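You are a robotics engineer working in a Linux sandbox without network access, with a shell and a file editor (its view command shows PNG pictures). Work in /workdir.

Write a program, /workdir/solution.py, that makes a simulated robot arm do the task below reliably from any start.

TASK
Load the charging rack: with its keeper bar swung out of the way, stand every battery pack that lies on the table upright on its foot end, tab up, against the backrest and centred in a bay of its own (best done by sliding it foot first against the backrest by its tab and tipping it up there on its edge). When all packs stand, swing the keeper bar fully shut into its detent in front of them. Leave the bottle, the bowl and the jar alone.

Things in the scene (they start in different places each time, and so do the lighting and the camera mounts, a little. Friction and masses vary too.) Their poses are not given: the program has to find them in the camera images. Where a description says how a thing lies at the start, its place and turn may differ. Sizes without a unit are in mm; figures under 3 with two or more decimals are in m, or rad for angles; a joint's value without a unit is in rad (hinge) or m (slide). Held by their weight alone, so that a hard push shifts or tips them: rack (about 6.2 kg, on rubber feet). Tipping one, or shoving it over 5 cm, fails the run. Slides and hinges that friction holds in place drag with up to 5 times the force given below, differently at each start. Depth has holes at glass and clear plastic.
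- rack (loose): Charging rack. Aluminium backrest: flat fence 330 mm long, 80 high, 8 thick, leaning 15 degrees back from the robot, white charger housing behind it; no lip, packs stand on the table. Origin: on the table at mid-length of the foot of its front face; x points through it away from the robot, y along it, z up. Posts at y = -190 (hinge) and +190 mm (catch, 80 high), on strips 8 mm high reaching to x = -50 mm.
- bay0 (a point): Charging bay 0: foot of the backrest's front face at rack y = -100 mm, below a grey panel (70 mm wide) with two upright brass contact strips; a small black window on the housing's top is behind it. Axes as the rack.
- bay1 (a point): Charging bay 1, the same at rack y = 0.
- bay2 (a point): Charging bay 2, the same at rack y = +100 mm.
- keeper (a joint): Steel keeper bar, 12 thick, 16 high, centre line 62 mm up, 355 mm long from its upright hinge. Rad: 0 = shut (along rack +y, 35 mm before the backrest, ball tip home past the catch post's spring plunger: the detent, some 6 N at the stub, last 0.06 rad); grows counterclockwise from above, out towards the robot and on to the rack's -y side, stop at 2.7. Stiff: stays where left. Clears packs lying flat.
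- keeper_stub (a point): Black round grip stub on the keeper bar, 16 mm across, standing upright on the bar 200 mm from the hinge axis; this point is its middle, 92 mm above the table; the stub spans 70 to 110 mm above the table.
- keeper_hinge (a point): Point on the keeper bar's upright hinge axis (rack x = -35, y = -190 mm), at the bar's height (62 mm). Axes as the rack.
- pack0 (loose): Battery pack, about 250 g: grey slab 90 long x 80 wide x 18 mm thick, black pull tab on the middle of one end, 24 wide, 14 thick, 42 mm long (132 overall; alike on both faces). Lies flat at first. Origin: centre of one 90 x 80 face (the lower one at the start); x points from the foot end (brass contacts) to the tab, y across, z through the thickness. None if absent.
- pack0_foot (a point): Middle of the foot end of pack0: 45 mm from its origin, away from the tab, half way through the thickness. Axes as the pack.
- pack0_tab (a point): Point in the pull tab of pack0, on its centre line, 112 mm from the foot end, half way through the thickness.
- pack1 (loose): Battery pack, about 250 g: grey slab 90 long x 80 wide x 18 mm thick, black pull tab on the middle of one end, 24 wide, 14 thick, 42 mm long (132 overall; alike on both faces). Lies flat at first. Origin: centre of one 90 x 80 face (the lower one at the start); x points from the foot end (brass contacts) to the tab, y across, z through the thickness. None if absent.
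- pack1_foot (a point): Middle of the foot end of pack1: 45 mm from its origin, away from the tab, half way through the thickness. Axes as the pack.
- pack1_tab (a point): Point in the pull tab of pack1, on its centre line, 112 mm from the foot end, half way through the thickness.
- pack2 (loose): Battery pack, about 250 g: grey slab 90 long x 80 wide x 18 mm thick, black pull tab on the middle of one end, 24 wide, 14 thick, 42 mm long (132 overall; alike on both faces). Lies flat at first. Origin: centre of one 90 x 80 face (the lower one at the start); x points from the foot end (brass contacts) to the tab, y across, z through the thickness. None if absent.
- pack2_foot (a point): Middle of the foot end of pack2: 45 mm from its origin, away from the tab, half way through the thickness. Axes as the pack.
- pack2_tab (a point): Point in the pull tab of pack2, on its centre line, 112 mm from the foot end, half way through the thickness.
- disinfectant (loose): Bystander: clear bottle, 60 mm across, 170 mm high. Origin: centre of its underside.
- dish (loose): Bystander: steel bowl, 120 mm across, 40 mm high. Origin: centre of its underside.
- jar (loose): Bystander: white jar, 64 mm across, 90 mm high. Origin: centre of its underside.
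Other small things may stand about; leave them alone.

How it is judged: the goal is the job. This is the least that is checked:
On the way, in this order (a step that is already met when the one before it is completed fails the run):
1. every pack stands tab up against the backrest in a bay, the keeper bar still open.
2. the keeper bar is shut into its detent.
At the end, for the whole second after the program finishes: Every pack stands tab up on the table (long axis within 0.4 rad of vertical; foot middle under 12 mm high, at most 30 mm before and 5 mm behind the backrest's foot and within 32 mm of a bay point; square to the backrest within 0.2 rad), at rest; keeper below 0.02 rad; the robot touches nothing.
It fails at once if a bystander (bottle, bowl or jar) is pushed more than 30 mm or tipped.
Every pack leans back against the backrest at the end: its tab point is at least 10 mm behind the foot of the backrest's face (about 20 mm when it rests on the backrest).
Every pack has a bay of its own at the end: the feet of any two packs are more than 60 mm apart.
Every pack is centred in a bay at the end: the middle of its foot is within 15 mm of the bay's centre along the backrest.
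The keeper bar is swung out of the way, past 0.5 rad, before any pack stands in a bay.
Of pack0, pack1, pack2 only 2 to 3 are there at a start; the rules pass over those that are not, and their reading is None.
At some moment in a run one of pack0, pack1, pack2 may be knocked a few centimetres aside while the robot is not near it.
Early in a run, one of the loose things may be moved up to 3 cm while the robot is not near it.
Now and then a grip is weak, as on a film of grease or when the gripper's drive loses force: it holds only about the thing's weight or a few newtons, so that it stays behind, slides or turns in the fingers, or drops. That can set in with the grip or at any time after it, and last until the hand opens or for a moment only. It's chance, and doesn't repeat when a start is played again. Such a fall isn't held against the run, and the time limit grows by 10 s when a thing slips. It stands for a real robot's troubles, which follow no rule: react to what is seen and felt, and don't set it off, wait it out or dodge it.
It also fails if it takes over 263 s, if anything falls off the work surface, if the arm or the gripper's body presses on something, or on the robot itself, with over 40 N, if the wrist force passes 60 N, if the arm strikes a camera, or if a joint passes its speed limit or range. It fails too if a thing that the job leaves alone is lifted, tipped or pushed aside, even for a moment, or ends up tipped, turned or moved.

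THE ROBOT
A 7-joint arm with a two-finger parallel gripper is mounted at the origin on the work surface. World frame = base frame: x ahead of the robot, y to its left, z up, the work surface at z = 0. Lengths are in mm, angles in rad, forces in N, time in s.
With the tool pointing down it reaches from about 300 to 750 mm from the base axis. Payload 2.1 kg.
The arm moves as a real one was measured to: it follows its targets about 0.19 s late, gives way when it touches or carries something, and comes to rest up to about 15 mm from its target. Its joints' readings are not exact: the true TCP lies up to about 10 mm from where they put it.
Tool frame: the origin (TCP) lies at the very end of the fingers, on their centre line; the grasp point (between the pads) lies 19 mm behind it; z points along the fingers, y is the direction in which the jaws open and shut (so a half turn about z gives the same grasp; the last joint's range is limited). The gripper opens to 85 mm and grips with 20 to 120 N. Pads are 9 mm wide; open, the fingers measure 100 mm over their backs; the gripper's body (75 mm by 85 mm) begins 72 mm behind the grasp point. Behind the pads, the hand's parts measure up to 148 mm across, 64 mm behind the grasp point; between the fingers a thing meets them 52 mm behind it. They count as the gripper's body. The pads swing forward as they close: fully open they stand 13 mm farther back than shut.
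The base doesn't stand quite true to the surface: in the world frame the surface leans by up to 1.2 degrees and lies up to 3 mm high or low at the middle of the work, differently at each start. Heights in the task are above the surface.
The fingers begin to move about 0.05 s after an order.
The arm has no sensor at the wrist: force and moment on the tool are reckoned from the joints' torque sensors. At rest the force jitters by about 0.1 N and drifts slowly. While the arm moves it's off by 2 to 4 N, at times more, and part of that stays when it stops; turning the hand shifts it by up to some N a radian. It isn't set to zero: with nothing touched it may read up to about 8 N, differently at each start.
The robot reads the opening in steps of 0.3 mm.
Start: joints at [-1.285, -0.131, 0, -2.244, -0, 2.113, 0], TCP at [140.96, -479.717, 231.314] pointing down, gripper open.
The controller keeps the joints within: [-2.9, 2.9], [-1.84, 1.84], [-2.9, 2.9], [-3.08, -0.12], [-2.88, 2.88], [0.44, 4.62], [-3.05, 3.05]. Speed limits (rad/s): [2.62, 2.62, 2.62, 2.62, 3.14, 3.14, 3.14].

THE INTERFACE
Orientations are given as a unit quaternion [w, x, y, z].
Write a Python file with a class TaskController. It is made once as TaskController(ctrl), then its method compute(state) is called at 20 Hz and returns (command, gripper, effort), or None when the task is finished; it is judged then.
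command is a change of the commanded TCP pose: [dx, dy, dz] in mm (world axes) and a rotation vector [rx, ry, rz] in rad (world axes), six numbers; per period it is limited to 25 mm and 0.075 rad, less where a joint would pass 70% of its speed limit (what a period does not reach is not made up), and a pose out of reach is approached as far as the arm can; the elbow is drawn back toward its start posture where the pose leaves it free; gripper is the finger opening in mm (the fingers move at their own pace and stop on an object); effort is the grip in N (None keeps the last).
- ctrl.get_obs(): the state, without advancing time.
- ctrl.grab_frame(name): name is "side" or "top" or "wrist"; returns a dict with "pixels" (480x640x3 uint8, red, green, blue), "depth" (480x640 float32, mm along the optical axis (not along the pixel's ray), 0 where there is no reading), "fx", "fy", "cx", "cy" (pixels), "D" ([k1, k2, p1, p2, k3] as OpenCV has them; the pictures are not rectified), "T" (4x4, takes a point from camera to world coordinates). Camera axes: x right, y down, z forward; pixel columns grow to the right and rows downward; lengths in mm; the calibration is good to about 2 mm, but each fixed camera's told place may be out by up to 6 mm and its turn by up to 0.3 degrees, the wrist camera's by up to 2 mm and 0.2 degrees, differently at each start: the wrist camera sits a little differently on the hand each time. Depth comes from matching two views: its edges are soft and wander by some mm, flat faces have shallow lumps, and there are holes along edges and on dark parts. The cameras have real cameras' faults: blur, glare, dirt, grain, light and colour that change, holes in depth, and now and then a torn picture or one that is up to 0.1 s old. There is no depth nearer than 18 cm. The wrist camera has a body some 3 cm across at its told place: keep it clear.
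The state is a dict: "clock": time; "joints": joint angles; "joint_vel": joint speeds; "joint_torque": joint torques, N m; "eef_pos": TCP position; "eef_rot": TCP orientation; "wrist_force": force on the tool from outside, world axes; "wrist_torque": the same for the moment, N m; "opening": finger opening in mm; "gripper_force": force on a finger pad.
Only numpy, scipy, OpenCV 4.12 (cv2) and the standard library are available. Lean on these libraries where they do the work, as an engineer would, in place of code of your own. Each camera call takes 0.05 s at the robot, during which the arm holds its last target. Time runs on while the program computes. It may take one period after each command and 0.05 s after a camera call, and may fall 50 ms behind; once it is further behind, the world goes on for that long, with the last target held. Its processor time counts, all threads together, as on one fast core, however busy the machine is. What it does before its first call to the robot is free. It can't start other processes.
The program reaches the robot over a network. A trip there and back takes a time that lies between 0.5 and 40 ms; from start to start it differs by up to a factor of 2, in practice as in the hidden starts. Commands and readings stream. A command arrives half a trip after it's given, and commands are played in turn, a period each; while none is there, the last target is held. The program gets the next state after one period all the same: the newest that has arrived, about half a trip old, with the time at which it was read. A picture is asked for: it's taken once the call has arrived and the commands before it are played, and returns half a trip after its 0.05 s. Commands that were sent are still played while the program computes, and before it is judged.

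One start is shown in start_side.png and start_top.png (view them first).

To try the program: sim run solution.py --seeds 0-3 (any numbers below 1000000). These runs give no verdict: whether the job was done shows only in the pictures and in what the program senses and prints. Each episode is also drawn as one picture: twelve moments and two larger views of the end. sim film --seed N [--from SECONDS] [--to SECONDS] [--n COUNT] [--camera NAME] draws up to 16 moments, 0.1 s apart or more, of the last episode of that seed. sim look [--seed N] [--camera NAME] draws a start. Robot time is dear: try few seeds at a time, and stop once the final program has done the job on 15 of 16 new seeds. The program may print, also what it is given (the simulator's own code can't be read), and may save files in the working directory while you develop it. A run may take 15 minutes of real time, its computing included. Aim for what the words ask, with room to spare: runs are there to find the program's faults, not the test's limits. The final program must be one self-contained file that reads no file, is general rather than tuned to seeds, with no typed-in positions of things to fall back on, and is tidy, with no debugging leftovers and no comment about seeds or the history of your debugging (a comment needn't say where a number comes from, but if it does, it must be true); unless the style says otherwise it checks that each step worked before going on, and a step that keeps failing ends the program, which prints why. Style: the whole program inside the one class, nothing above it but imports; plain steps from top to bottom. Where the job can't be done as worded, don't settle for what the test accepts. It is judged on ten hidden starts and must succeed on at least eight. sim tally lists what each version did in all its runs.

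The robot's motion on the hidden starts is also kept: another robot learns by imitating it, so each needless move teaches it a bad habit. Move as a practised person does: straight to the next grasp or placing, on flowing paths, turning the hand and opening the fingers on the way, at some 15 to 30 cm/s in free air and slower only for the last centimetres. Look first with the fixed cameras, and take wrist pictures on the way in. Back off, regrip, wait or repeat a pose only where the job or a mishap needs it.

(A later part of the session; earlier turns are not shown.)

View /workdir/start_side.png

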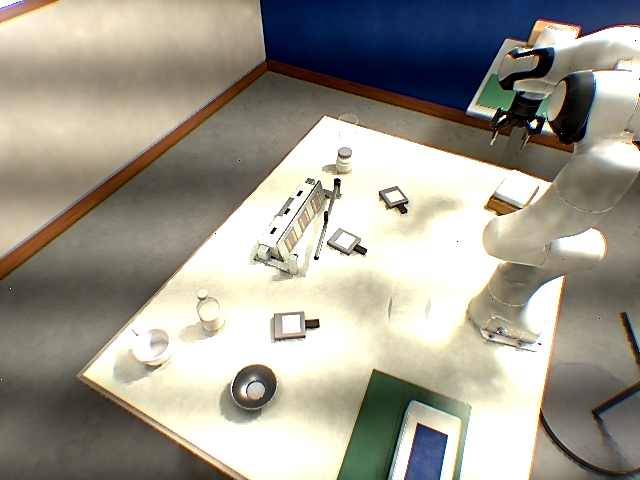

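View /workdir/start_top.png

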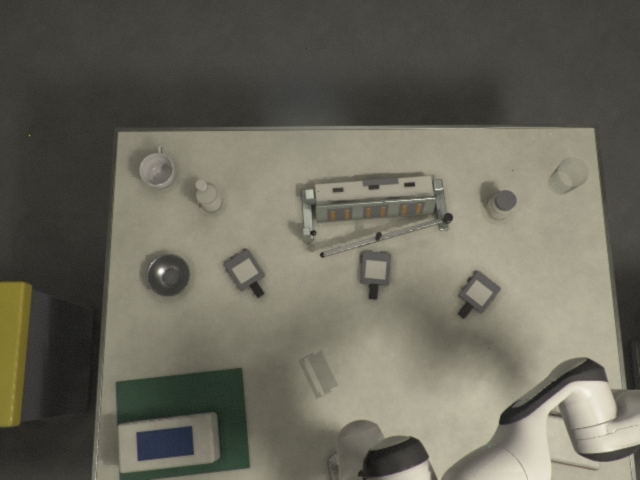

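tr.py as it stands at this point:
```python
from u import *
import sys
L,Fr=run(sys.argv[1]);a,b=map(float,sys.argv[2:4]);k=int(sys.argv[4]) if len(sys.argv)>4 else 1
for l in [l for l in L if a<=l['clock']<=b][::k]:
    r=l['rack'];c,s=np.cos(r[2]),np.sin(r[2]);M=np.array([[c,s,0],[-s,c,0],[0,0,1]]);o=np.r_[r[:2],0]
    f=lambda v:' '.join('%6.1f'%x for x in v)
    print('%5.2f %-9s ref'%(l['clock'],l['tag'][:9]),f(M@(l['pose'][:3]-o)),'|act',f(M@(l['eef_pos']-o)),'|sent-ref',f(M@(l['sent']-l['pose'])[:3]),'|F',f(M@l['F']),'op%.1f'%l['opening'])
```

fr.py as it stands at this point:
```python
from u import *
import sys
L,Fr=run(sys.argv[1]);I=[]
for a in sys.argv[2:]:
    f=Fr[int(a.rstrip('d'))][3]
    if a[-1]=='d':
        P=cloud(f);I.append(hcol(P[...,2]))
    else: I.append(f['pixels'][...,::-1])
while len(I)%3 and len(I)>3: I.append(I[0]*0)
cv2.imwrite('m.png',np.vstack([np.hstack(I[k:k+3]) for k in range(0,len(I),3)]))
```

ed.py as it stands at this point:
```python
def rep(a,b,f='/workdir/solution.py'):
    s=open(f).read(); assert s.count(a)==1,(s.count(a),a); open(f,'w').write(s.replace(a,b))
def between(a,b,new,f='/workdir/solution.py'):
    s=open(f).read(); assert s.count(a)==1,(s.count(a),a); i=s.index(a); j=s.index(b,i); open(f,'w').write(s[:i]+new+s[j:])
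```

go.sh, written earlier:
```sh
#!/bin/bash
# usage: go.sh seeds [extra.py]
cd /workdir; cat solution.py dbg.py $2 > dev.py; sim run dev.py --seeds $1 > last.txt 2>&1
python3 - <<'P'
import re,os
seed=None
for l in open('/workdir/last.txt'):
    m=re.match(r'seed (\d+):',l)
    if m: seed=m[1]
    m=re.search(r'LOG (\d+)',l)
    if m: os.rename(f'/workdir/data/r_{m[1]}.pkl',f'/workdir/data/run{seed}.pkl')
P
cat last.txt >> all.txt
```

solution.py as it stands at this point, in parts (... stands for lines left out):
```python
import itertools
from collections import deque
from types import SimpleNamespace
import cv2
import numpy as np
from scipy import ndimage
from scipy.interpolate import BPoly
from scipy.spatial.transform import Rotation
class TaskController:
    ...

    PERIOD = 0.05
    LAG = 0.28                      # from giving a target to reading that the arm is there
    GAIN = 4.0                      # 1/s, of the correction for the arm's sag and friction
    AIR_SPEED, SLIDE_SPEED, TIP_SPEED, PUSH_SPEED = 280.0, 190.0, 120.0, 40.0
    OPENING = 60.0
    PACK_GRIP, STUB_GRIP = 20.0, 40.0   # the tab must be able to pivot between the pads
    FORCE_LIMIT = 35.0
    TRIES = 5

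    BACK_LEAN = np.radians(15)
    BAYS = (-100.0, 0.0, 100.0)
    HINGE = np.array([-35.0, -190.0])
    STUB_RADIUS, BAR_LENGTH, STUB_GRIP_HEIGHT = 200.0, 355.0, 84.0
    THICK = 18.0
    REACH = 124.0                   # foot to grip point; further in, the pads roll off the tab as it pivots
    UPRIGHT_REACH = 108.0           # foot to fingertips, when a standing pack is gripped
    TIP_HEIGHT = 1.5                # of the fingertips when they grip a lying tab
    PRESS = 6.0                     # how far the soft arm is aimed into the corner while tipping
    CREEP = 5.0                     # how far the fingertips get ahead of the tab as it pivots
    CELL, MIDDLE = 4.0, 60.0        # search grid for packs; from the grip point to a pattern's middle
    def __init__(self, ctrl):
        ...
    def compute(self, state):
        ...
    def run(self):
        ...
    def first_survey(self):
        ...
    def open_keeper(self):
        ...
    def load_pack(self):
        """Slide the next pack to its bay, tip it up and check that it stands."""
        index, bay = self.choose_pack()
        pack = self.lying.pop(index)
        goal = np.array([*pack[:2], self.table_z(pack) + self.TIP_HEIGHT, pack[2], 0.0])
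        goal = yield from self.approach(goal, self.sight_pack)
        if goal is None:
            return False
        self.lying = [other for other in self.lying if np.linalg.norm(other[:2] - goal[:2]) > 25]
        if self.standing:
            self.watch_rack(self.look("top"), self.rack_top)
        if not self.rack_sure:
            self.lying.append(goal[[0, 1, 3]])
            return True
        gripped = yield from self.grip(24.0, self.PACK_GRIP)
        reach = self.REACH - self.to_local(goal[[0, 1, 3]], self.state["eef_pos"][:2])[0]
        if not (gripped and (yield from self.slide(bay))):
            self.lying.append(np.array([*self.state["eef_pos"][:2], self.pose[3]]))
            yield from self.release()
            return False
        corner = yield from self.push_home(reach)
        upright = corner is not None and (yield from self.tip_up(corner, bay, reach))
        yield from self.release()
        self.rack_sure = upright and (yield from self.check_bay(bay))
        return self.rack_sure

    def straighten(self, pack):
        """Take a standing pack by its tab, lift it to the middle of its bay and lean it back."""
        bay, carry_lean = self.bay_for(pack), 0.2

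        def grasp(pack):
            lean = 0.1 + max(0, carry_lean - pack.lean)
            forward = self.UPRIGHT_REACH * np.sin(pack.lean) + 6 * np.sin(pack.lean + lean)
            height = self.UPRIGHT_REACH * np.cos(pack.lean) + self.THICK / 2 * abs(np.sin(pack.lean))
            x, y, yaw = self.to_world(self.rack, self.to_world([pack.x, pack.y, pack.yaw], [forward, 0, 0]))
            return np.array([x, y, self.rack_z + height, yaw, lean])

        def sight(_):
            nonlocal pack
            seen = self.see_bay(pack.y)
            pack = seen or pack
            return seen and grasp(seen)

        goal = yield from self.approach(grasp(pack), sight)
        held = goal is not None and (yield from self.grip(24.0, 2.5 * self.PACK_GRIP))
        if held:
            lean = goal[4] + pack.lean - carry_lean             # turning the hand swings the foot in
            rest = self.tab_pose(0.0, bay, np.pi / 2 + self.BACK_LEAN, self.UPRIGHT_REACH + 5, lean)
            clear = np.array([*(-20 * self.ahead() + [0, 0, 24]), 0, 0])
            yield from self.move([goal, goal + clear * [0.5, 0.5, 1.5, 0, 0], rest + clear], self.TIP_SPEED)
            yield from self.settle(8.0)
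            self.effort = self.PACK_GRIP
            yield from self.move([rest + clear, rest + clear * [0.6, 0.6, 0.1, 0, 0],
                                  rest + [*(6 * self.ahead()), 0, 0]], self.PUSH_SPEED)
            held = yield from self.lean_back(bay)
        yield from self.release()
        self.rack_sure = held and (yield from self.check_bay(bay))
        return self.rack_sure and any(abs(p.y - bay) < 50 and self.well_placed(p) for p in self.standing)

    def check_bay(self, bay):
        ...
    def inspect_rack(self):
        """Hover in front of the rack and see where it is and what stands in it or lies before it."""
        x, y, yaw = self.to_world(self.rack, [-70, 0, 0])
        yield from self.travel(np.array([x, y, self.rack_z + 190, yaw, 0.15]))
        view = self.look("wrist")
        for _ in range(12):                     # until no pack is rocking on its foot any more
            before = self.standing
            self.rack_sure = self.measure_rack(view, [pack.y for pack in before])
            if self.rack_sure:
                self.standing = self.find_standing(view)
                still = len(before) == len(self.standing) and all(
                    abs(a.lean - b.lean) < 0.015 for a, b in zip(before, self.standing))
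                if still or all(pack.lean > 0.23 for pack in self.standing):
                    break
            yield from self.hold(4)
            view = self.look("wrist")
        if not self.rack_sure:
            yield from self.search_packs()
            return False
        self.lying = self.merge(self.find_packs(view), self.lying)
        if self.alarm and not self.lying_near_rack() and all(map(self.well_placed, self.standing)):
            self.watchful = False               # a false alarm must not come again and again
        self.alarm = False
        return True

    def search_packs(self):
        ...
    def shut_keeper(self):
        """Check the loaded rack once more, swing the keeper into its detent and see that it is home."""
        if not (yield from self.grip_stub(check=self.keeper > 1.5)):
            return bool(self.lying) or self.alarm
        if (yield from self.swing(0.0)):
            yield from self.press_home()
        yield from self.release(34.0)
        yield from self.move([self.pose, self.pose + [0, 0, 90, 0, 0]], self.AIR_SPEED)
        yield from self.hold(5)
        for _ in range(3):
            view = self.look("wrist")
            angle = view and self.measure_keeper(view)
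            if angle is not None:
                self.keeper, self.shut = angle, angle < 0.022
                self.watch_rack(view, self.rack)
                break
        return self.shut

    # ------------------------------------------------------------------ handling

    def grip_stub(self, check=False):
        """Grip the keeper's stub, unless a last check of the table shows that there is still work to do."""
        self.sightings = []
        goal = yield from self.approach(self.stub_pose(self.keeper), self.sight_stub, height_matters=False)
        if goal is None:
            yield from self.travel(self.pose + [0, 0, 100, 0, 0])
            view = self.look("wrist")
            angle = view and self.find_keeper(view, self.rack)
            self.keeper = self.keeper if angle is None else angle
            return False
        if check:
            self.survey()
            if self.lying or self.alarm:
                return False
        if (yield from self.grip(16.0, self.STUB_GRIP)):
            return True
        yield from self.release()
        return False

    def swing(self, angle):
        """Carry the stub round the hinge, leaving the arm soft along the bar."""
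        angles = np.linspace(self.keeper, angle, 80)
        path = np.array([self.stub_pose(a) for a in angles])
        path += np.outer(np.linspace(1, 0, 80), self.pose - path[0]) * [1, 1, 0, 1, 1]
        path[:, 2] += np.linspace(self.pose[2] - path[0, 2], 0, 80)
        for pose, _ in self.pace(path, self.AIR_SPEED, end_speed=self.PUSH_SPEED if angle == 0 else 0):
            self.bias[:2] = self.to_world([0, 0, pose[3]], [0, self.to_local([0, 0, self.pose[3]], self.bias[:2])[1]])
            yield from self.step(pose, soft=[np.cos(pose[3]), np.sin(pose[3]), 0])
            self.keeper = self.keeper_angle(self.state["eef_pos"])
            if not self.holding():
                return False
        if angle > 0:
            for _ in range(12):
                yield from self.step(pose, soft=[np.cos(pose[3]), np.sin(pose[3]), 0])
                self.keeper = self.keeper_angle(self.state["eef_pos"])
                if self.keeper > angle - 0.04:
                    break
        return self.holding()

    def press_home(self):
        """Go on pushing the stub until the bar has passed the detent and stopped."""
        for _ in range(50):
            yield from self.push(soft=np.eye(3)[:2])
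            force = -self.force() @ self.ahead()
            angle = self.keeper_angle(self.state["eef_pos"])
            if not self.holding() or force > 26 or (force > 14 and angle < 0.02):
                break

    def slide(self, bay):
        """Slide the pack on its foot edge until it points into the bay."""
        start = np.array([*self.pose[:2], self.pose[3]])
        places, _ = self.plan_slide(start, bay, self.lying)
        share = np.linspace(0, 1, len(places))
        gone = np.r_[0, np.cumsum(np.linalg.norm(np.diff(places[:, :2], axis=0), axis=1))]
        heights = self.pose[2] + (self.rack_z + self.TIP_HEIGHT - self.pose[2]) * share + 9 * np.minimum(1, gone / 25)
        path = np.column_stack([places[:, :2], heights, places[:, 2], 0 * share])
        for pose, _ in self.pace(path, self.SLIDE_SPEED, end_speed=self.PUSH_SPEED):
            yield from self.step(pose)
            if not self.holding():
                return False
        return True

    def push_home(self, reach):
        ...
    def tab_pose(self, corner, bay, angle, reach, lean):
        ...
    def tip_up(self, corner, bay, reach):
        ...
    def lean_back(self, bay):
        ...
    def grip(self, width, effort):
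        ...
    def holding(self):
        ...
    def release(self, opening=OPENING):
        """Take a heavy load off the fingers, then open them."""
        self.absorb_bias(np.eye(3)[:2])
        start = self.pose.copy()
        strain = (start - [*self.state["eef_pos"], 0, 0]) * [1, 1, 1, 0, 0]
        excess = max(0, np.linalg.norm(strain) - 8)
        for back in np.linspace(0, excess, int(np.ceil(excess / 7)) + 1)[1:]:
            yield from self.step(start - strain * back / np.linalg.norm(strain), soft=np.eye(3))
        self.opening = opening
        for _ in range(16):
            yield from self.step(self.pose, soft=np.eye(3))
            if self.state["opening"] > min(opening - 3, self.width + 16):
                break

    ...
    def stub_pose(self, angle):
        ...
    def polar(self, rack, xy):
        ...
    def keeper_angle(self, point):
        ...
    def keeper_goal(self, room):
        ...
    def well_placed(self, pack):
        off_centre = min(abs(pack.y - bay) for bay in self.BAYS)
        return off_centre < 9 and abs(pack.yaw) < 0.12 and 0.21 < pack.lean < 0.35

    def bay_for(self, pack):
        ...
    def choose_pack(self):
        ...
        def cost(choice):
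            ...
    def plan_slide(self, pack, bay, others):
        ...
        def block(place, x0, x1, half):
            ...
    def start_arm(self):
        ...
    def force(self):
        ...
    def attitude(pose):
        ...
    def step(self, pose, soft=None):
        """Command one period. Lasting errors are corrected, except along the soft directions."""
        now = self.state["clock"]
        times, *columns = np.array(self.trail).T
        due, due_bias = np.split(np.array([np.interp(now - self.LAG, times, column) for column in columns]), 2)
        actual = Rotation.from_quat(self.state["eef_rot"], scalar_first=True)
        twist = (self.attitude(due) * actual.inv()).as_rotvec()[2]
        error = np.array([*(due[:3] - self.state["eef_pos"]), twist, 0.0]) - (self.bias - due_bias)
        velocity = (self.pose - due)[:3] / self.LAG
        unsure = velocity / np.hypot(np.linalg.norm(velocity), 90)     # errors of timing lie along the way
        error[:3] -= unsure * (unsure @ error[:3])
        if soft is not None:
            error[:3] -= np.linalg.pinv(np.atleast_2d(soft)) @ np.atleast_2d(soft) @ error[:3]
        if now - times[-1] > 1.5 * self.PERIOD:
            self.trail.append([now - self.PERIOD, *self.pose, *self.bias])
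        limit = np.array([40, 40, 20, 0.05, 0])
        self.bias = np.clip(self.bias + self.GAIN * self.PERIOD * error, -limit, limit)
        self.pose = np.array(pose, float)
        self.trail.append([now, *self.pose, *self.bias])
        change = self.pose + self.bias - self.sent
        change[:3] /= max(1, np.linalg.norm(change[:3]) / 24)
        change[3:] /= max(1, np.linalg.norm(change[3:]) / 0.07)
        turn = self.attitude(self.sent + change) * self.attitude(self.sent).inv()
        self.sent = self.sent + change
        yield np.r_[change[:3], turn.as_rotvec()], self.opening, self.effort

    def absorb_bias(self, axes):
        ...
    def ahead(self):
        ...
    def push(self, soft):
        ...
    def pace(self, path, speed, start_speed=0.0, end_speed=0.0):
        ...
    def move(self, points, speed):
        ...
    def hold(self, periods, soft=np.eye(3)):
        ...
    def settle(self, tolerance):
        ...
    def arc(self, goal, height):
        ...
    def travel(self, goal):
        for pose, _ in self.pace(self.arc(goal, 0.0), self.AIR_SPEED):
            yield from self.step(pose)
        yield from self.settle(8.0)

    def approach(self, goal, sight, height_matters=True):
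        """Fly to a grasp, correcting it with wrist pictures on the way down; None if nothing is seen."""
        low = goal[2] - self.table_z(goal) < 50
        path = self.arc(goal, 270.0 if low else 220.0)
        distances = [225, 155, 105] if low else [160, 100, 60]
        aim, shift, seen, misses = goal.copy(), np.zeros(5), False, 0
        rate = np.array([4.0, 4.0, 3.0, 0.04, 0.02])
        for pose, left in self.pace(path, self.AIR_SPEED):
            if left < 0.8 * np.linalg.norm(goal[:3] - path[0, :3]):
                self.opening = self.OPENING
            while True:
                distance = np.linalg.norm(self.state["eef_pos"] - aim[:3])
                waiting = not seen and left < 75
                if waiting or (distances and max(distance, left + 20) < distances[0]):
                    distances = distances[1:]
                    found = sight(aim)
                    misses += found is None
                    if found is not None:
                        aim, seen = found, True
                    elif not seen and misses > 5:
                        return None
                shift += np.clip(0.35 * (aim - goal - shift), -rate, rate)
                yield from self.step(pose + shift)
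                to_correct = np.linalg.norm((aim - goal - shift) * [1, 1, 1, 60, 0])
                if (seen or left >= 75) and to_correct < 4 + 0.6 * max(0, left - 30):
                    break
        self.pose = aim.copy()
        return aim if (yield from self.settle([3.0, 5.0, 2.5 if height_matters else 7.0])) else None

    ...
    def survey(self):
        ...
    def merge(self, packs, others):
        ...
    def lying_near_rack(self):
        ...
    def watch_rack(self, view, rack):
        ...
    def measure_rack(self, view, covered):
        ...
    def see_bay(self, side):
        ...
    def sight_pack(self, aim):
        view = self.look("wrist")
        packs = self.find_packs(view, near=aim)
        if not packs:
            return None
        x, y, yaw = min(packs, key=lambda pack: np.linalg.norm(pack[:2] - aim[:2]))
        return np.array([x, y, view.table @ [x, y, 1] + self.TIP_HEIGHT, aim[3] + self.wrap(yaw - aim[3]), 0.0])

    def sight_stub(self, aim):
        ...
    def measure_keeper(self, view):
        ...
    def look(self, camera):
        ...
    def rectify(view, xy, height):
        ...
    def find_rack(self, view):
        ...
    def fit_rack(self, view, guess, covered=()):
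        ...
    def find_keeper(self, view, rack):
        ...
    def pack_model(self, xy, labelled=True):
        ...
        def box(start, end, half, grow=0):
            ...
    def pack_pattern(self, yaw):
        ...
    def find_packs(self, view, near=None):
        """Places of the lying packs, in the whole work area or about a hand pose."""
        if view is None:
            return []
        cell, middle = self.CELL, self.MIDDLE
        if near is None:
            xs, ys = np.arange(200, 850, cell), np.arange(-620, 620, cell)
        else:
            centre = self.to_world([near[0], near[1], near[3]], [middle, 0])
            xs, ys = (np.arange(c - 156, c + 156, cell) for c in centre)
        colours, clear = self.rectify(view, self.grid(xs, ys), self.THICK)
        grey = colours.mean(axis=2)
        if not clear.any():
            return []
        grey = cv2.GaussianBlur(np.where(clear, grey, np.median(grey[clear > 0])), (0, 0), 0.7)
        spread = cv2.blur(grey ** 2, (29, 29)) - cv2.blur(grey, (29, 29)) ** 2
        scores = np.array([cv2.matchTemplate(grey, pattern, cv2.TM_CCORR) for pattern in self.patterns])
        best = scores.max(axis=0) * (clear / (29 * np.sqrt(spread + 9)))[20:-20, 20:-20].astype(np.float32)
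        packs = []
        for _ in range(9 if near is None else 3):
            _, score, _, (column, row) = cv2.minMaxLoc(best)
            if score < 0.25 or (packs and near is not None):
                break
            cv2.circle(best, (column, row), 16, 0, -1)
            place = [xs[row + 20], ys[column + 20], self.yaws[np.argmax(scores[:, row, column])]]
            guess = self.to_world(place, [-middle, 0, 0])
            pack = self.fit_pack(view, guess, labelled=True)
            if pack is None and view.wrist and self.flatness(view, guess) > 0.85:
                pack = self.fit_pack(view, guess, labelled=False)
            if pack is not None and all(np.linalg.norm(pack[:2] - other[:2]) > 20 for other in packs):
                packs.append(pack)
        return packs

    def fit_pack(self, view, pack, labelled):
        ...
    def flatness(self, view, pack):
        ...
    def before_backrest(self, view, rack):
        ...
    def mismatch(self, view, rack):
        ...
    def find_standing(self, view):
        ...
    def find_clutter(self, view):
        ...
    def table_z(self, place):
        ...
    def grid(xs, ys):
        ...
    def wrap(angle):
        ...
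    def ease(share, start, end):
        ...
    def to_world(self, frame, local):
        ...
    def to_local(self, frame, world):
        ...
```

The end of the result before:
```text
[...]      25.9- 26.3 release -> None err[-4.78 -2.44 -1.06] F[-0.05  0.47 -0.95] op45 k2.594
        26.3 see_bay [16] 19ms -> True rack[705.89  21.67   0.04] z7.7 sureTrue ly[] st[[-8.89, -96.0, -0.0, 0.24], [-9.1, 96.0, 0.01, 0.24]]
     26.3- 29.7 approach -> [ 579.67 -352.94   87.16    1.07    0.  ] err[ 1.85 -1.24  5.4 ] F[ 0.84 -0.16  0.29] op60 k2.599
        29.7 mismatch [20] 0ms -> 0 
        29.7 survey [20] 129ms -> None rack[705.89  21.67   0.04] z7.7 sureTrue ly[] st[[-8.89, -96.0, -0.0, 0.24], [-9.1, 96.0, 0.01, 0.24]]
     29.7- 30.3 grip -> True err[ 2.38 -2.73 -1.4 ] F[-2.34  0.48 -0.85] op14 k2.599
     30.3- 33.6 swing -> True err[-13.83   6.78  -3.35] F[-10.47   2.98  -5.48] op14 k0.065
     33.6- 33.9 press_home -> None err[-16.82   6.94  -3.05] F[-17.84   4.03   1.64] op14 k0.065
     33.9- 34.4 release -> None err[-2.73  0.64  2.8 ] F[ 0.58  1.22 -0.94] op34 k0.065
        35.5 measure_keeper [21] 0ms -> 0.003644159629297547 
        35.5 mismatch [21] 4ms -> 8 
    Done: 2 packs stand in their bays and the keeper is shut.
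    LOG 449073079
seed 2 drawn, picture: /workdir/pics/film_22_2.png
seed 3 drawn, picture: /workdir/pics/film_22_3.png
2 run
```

```bash
cd /workdir; python3 tr.py 2 38.8 41 2; python3 tr.py 3 30.3 34.5 3; python3 fr.py 3 21 21d 20
```

View /workdir/m.png

View /workdir/pics/film_22_2.png

```text
38.82 swing     ref  -71.0    6.6   86.9 |act -125.7   -8.1   81.8 |sent-ref    7.0    1.3   11.4 |F   -1.0   -3.2   -9.7 op14.3
38.92 swing     ref  -59.9    8.3   87.0 |act -107.8   -0.6   81.7 |sent-ref    8.0    1.0   12.4 |F   -1.3   -3.1   -9.2 op14.3
39.02 swing     ref  -51.2    9.3   87.1 |act  -91.1    4.6   81.6 |sent-ref    9.3    0.7   13.5 |F   -1.8   -2.5   -9.5 op14.3
39.12 swing     ref  -44.3    9.7   87.2 |act  -76.8    7.8   81.5 |sent-ref   10.6    0.5   14.7 |F   -1.8   -2.0  -10.2 op14.3
39.22 swing     ref  -39.0    9.9   87.2 |act  -64.9    9.6   81.4 |sent-ref   11.7    0.2   15.8 |F   -3.0   -1.8  -10.1 op14.3
39.32 swing     ref  -35.0   10.0   87.2 |act  -55.2   10.6   81.4 |sent-ref   12.7   -0.0   17.1 |F   -3.3   -1.9  -11.1 op14.3
39.42 press_hom ref  -31.0   10.0   87.2 |act  -47.3   11.0   81.3 |sent-ref   12.7   -0.0   18.3 |F   -2.7   -2.5  -10.4 op14.3
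39.52 press_hom ref  -27.0   10.0   87.2 |act  -45.6   10.9   81.7 |sent-ref   12.7   -0.0   19.4 |F   -8.5   -1.5  -10.3 op14.3
39.62 press_hom ref  -23.0   10.0   87.2 |act  -45.0   10.8   82.7 |sent-ref   12.7   -0.0   20.0 |F  -10.0   -1.8   -9.6 op14.3
39.72 press_hom ref  -19.0   10.0   87.2 |act  -44.2   10.7   83.8 |sent-ref   12.7   -0.0   20.0 |F  -10.7   -2.1   -9.3 op14.3
39.82 press_hom ref  -15.0   10.0   87.2 |act  -43.4   10.6   85.0 |sent-ref   12.7   -0.0   20.0 |F  -12.7   -1.0   -8.3 op14.3
39.92 press_hom ref  -11.0   10.0   87.2 |act  -42.6   10.5   86.1 |sent-ref   12.7   -0.0   20.0 |F  -14.3   -1.0   -8.0 op14.3
40.02 press_hom ref   -7.0   10.0   87.2 |act  -41.8   10.4   87.2 |sent-ref   12.7   -0.0   20.0 |F  -16.3   -1.6   -6.3 op14.3
40.12 press_hom ref   -3.0   10.0   87.2 |act  -41.0   10.3   88.3 |sent-ref   12.7   -0.0   19.7 |F  -16.9   -1.7   -5.9 op14.3
40.22 press_hom ref    1.0   10.0   87.2 |act  -37.7   10.3   88.9 |sent-ref   12.7   -0.0   19.2 |F  -11.4   -2.0   -9.6 op14.3
40.32 release   ref    9.4   10.0   87.3 |act  -29.7   10.3   87.6 |sent-ref    0.0    0.0   19.1 |F  -23.0    0.1    6.9 op14.3
40.42 release   ref   -3.0   10.1   87.4 |act  -29.9   10.2   88.2 |sent-ref    0.0    0.0   19.1 |F  -16.8   -1.6   -3.3 op14.3
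40.52 release   ref  -15.5   10.2   87.5 |act  -29.3   10.2   89.1 |sent-ref    0.0    0.0   19.1 |F  -15.5   -1.2   -4.6 op14.3
40.62 release   ref  -21.7   10.2   87.6 |act  -30.0   10.2   88.5 |sent-ref    0.0    0.0   19.1 |F  -11.3   -0.8   -5.6 op14.3
40.72 release   ref  -21.7   10.2   87.6 |act  -31.2   10.2   87.1 |sent-ref    0.0    0.0   19.1 |F   -5.1   -0.6   -9.7 op15.9
40.82 release   ref  -21.7   10.2   87.6 |act  -31.5   10.2   86.6 |sent-ref    0.0    0.0   19.1 |F   -0.5   -1.0   -1.7 op30.2
40.92           ref  -21.7   10.2   90.7 |act  -26.2   10.1   92.8 |sent-ref    1.8    0.0   17.8 |F   -3.5   -1.1   -3.7 op33.9
30.31 swing     ref -144.3 -367.6   87.1 |act -140.4 -371.5   85.8 |sent-ref    5.8   -3.6    1.5 |F   -2.3    0.6   -0.9 op14.3
30.46 swing     ref -150.4 -363.5   87.0 |act -140.4 -371.6   85.7 |sent-ref    4.5   -3.0    2.1 |F   -1.8    1.2   -0.3 op14.3
30.61 swing     ref -165.0 -352.4   86.8 |act -140.5 -371.5   85.6 |sent-ref    3.2   -2.6    2.5 |F   -1.0    1.5    0.2 op14.0
30.76 swing     ref -184.9 -333.3   86.6 |act -143.3 -369.8   85.5 |sent-ref    1.5   -1.6    3.1 |F   -1.5   -2.3    1.9 op14.0
30.91 swing     ref -203.1 -310.1   86.3 |act -155.9 -362.4   85.4 |sent-ref    0.1   -0.1    3.5 |F   -1.0   -2.1    1.8 op14.0
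31.06 swing     ref -217.7 -284.5   86.2 |act -177.0 -346.4   85.4 |sent-ref   -0.9    1.9    3.9 |F   -1.9   -3.4    0.2 op14.0
31.21 swing     ref -228.4 -257.0   86.1 |act -199.5 -323.7   85.3 |sent-ref   -1.3    4.2    4.2 |F   -4.8   -3.9    1.0 op14.0
31.36 swing     ref -235.2 -228.3   86.1 |act -219.4 -295.8   85.2 |sent-ref   -1.1    6.3    4.5 |F   -7.6   -5.3   -0.6 op14.0
31.51 swing     ref -237.6 -198.8   86.2 |act -234.8 -264.1   85.2 |sent-ref   -0.2    7.9    4.8 |F   -8.9   -4.1    0.7 op14.0
31.66 swing     ref -235.9 -169.3   86.3 |act -244.6 -230.7   85.2 |sent-ref    1.1    9.2    5.0 |F   -9.2   -3.6    1.0 op14.0
31.81 swing     ref -229.9 -140.3   86.5 |act -248.7 -196.3   85.3 |sent-ref    2.7    9.9    5.3 |F   -9.0   -2.6    1.4 op14.0
31.96 swing     ref -219.9 -112.5   86.8 |act -247.1 -162.0   85.4 |sent-ref    4.4   10.0    5.6 |F   -7.5   -1.1   -0.3 op14.0
32.11 swing     ref -206.0  -86.4   87.2 |act -240.1 -129.1   85.5 |sent-ref    6.1    9.8    6.0 |F   -7.4   -0.8    0.1 op14.0
32.26 swing     ref -188.5  -62.5   87.7 |act -228.5  -99.6   86.0 |sent-ref    7.8    9.1    6.3 |F   -2.7   -1.6   -7.2 op14.0
32.41 swing     ref -167.8  -41.4   88.1 |act -214.0  -74.4   86.1 |sent-ref    9.6    8.4    6.6 |F   -4.5   -0.8   -4.7 op14.0
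32.56 swing     ref -144.2  -23.5   88.7 |act -195.4  -50.6   86.3 |sent-ref   11.5    7.4    7.1 |F   -5.4    0.4   -5.0 op14.0
32.71 swing     ref -118.4   -9.1   89.3 |act -173.5  -29.5   86.6 |sent-ref   13.3    6.1    7.6 |F   -6.5   -2.9   -6.3 op13.7
32.86 swing     ref  -91.4    1.2   89.8 |act -148.6  -11.7   86.8 |sent-ref   15.1    4.4    8.2 |F   -3.2    1.3   -6.8 op13.7
33.01 swing     ref  -70.0    6.4   90.3 |act -120.1    2.5   87.1 |sent-ref   16.2    2.9    8.9 |F   -4.3    2.9   -6.2 op13.7
33.16 swing     ref  -54.7    8.8   90.6 |act  -92.0   11.7   87.3 |sent-ref   17.1    1.7    9.7 |F   -2.6    2.2   -8.4 op13.7
33.31 swing     ref  -44.1    9.6   90.9 |act  -67.7   16.2   87.4 |sent-ref   17.2    0.8   10.7 |F   -2.1    3.4   -7.3 op13.7
33.46 swing     ref  -37.1    9.9   91.0 |act  -49.7   17.5   87.5 |sent-ref   16.2    0.2   11.7 |F   -4.0    3.6   -5.7 op13.7
33.61 press_hom ref  -31.0   10.0   91.0 |act  -48.4   17.4   87.7 |sent-ref   16.3    0.0   12.6 |F  -11.4    3.8   -5.5 op13.7
33.76 press_hom ref  -25.0   10.0   91.0 |act  -47.2   17.6   88.0 |sent-ref   16.3    0.0   13.6 |F  -11.0    4.1   -7.5 op13.7
33.91 release   ref  -11.0   11.5   90.5 |act  -37.5   17.7   88.0 |sent-ref    0.0    0.0   14.2 |F  -17.6    4.8    1.6 op13.7
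34.06 release   ref  -29.7   15.9   88.7 |act  -37.7   17.6   88.4 |sent-ref    0.0    0.0   14.2 |F  -13.0    3.6   -5.7 op13.7
34.21 release   ref  -29.7   15.9   88.7 |act  -38.5   17.8   87.7 |sent-ref    0.0    0.0   14.2 |F   -5.5    2.5   -5.7 op14.3
34.36           ref  -29.7   15.9   89.8 |act  -32.4   16.6   91.5 |sent-ref    0.5   -0.2   13.7 |F    0.6    1.2   -0.9 op33.6
```

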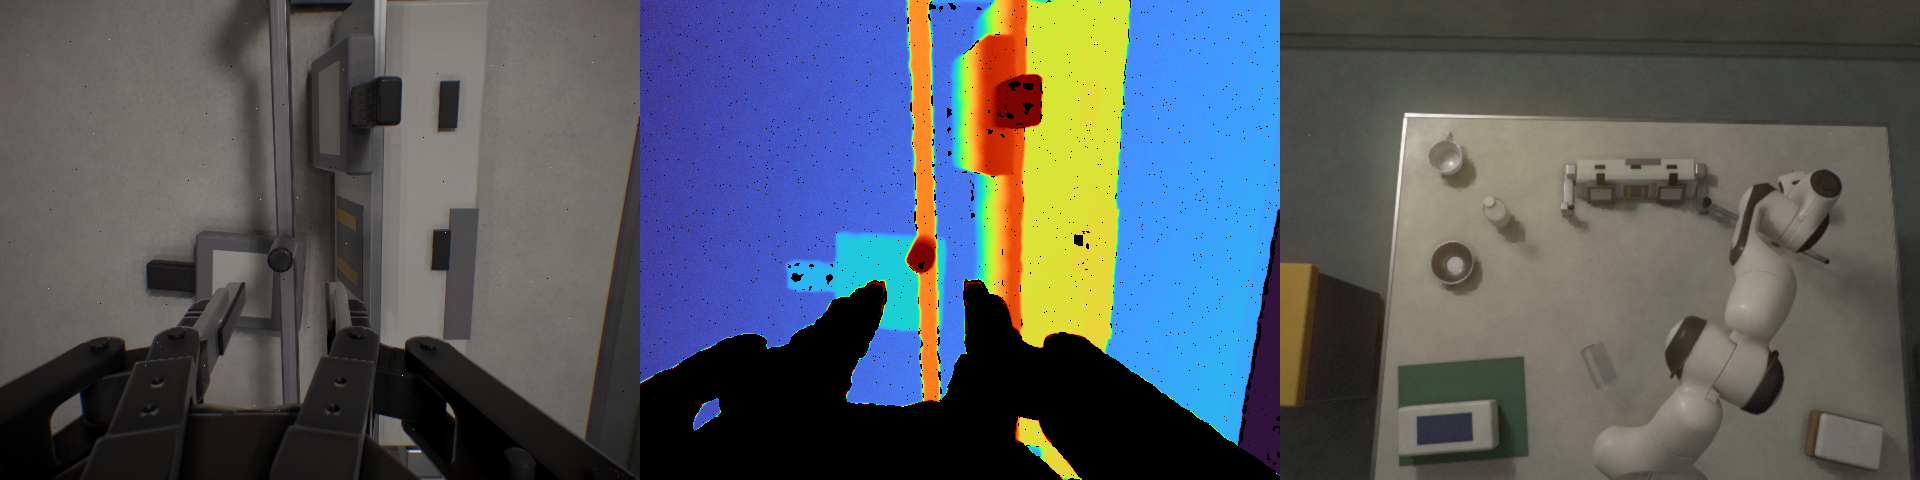

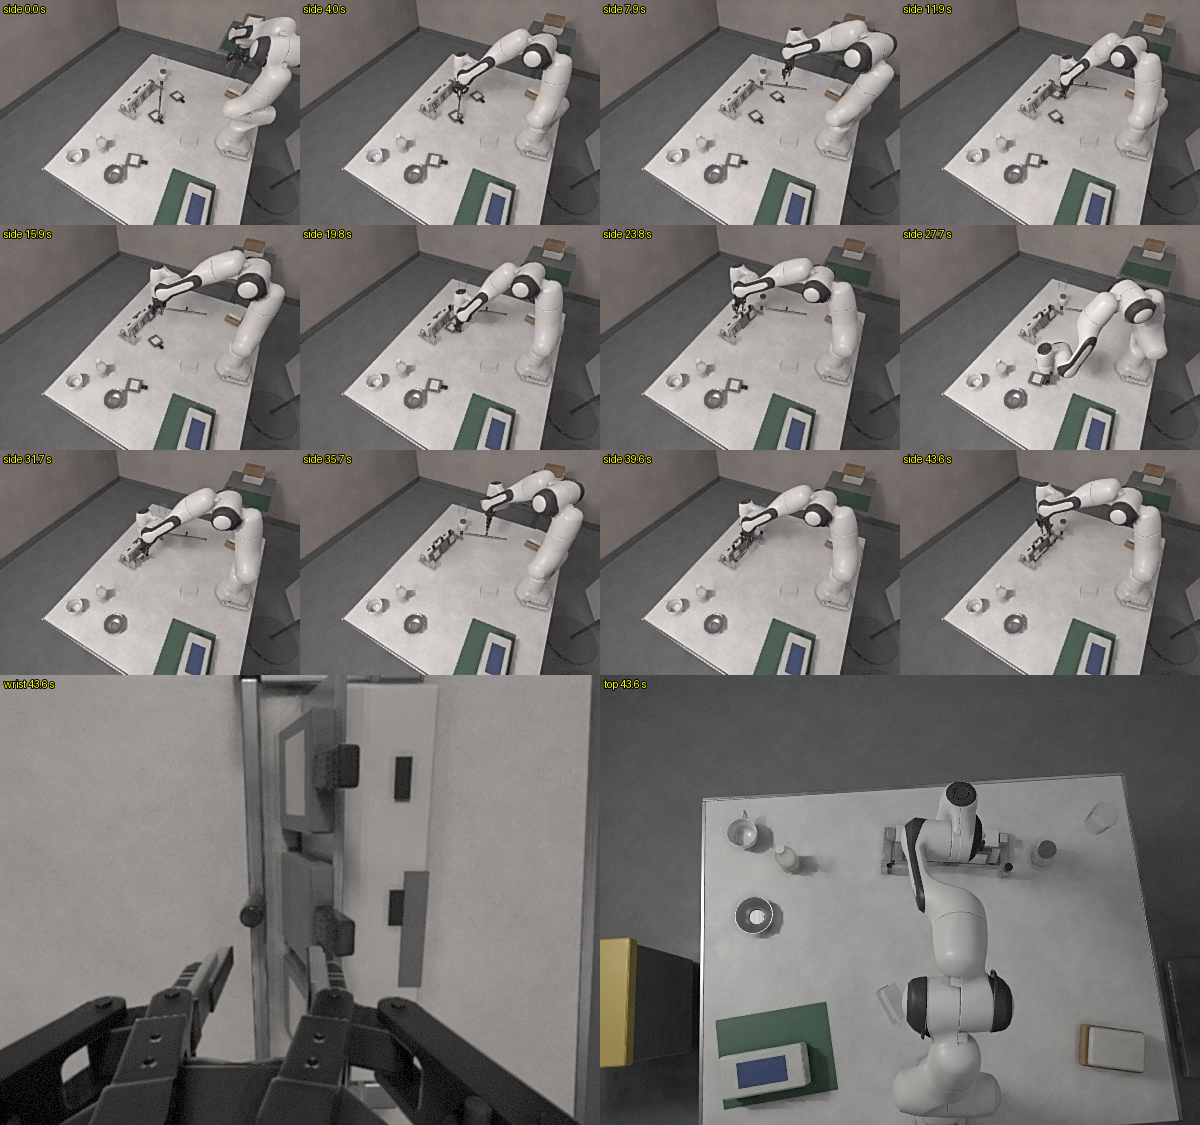

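```bash
cd /workdir; python3 - <<'E'
from ed import *
between("        if (yield from self.swing(0.0)):","    # ------------------------------------------------------------------ handling",'''        swung = yield from self.swing(0.0)
        if swung:
            yield from self.press_home()
        yield from self.release(34.0)
        if swung:
            self.rack_sure = False
            yield from self.inspect_rack()
        return self.shut

''')
rep('"""Check the loaded rack once more, swing the keeper into its detent and see that it is home."""','"""Check the loaded rack, swing the keeper into its detent, and see from above that all is in place."""')
rep("self.to_world(self.rack, [-70, 0, 0])","self.to_world(self.rack, [-50, 0, 0])")
rep("self.rack_z + 190, yaw, 0.15","self.rack_z + 185, yaw, 0.1")
rep("""        self.lying = self.merge(self.find_packs(view), self.lying)
""","""        self.lying = self.merge(self.find_packs(view), self.lying)
        angle = self.measure_keeper(view) if self.keeper < 0.5 else None
        if angle is not None:
            self.keeper, self.shut = angle, angle < 0.022
""")
between("    def swing(self","    def slide(",'''    def swing(self, angle):
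        """Carry the stub round the hinge, letting the bar decide the radius and the height."""
        path = np.array([self.stub_pose(a) for a in np.linspace(self.keeper, angle, 80)])
        path += np.outer(np.linspace(1, 0, 80), self.pose - path[0])
        poses = [pose for pose, _ in self.pace(path, self.AIR_SPEED, end_speed=0 if angle else self.PUSH_SPEED)]
        give = 0.0
        for pose in poses + ([poses[-1]] * 12 if angle else []):
            inward = np.array([np.cos(pose[3]), np.sin(pose[3]), 0, 0, 0])
            self.bias[:2] = self.to_world([0, 0, pose[3]], [0, self.to_local([0, 0, self.pose[3]], self.bias[:2])[1]])
            yield from self.step(pose + give * inward, soft=[inward[:3], [0, 0, 1]])
            self.keeper, radius = map(float, self.polar(self.rack, self.state["eef_pos"]))
            give += 0.12 * (np.clip(self.polar(self.rack, pose)[1] - radius, -18, 18) - give)
            if not self.holding():
                return False
            if pose is poses[-1] and angle and self.keeper > angle - 0.05:
                break
        return not angle or self.keeper > angle - 0.2

    def press_home(self):
        """Push the stub on until the bar has snapped past the detent, or as hard as the rack allows."""
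        limit = min(24 + 5 * self.failures.get("shut the keeper", 0), 36)
        places, met = [], np.inf
        while self.holding() and len(places) < 60:
            yield from self.push(soft=np.eye(3))
            force = -self.force() @ self.ahead()
            places.append(self.state["eef_pos"] @ self.ahead())
            stalled = len(places) > 2 and places[-1] - places[-3] < 1.5
            if stalled and force > 5:
                met = min(met, places[-1])
            if stalled and (force > limit or (force > 8 and places[-1] > met + 9)):
                break
        self.keeper = max(0.0, self.keeper_angle(self.state["eef_pos"]))

''')
rep("FORCE_LIMIT = 35.0","FORCE_LIMIT = 42.0")
rep("np.linalg.norm(strain) - 8)","np.linalg.norm(strain) - 5)")
rep("""        if soft is not None:
            error[:3] -=""","""        error[:3] *= max(0, 1 - 1.2 / (np.linalg.norm(error[:3]) + 1e-6))   # no hunting against stiction
        if soft is not None:
            error[:3] -=""")
rep("return off_centre < 9 and","return off_centre < (11 if self.shut else 9) and")
rep("            if score < 0.25 or (packs and near is not None):","            if score < 0.25:")
rep("c - 156, c + 156","c - 184, c + 184")
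between("        packs = self.find_packs(view, near=aim)","        x, y, yaw = min(",'''        packs = [pack for pack in self.find_packs(view, near=aim)
                 if all(np.linalg.norm(pack[:2] - other[:2]) > 45 for other in self.lying)]
        if not packs:
            return None
''')
rep("""        goal = yield from self.approach(goal, self.sight_pack)
        if goal is None:
            return False
        self.lying = [other for other in self.lying if np.linalg.norm(other[:2] - goal[:2]) > 25]
        if self.standing:
            self.watch_rack(self.look("top"), self.rack_top)
        if not self.rack_sure:
            self.lying.append(goal[[0, 1, 3]])
            return True
""","""        goal, arrived = yield from self.approach(goal, self.sight_pack)
        if goal is None:
            return False
        if self.standing:
            self.watch_rack(self.look("top"), self.rack_top)
        if self.alarm or not arrived:
            self.lying.append(goal[[0, 1, 3]])
            return self.alarm
""")
rep("""        goal = yield from self.approach(grasp(pack), sight)
        held = goal is not None and""","""        goal, arrived = yield from self.approach(grasp(pack), sight)
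        held = arrived and""")
rep("""        goal = yield from self.approach(self.stub_pose(self.keeper), self.sight_stub, height_matters=False)
        if goal is None:""","""        _, arrived = yield from self.approach(self.stub_pose(self.keeper), self.sight_stub, height_matters=False)
        if not arrived:""")
rep("""misses > 5:
                        return None""","""misses > 5:
                        return None, False""")
rep("""return aim if (yield from self.settle([3.0, 5.0, 2.5 if height_matters else 7.0])) else None""","""return aim, (yield from self.settle([3.0, 5.0, 2.5 if height_matters else 6.0]))""")
rep('''"""Fly to a grasp, correcting it with wrist pictures on the way down; None if nothing is seen."""''','''"""Fly to a grasp, correcting it with wrist pictures on the way down.

        Returns the grasp as it was last seen (None if it never was) and whether the hand got there.
        """''')
rep("        yield from self.settle(8.0)\n\n    def approach","        yield from self.settle(8.0)\n        yield from self.hold(2)\n\n    def approach")
E
cat > sm.sh <<'E'
grep -E "^seed .*(ran|stop|fail)|peaks|could not|Done|Stopped|Traceback|Error|  rack |measure_keeper|None h|False err|push_home -> None|No other|mismatch.*-> ([89]|[0-9][0-9])" ${1:-last.txt} | sed 's/(forces smoothed.*limit)//' | cut -c1-220
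E
./go.sh 0,1,3,4,5 ; bash sm.sh
```

```text
seed 0: ran (34.58 s, 0.29 s of it while the program computed)
  peaks : {'wrist_N': 17.14, 'joint_speed': 0.47}
         8.1 sight_pack [6] 25ms -> None h161
        33.0 measure_keeper [21] 0ms -> -0.0018088270868847557 
          rack [687.68  39.11  -0.12] [] [[-10.62, -98.0, 0.0, 0.28], [-10.44, 98.0, -0.0, 0.28]]
    Done: 2 packs stand in their bays and the keeper is shut.
seed 1: ran (36.51 s, 0.33 s of it while the program computed)
  peaks : {'wrist_N': 19.08, 'joint_speed': 0.46}
        35.0 measure_keeper [21] 2ms -> 0.0003951438667480784 
          rack [675.71 -34.8    0.16] [] [[-11.36, -102.0, -0.01, 0.3], [-11.94, 0.0, 0.01, 0.3]]
    Done: 2 packs stand in their bays and the keeper is shut.
seed 3: ran (61.54 s, 0.33 s of it while the program computed)
  peaks : {'wrist_N': 16.15, 'joint_speed': 0.47}
        18.8 sight_pack [12] 30ms -> None h142
        37.1 measure_keeper [21] 4ms -> 0.0008186835889094036 
          rack [703.63  22.11   0.05] [[551.3, -22.2, 0.0]] [[-9.84, 100.0, 0.0, 0.26]]
        44.5 sight_pack [26] 19ms -> None h188
        59.9 measure_keeper [36] 0ms -> 0.0023869706960289675 
          rack [703.92  22.12   0.05] [] [[-8.97, 0.0, 0.02, 0.24], [-10.12, 100.0, 0.01, 0.26]]
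    Done: 2 packs stand in their bays and the keeper is shut.
seed 4: ran (45.88 s, 0.23 s of it while the program computed)
  peaks : {'wrist_N': 18.55, 'joint_speed': 0.46}
        26.6 sight_pack [16] 29ms -> None h175
        27.2 sight_pack [18] 38ms -> None h95
        44.3 measure_keeper [26] 4ms -> -0.00032363252649995607 
          rack [665.54 -43.08  -0.1 ] [] [[-9.56, -98.0, -0.01, 0.28], [-10.08, 4.0, 0.0, 0.28], [-9.69, 98.0, -0.0, 0.28]]
    Done: 3 packs stand in their bays and the keeper is shut.
seed 5: ran (47.14 s, 0.23 s of it while the program computed)
  peaks : {'wrist_N': 16.42, 'joint_speed': 0.47}
        27.4 sight_pack [16] 38ms -> None h173
        45.6 measure_keeper [26] 0ms -> -0.0007506455528899214 
          rack [647.02  84.66  -0.04] [] [[-8.95, -98.0, 0.0, 0.28], [-8.98, 6.0, 0.01, 0.27], [-9.23, 100.0, 0.0, 0.28]]
    Done: 3 packs stand in their bays and the keeper is shut.
```

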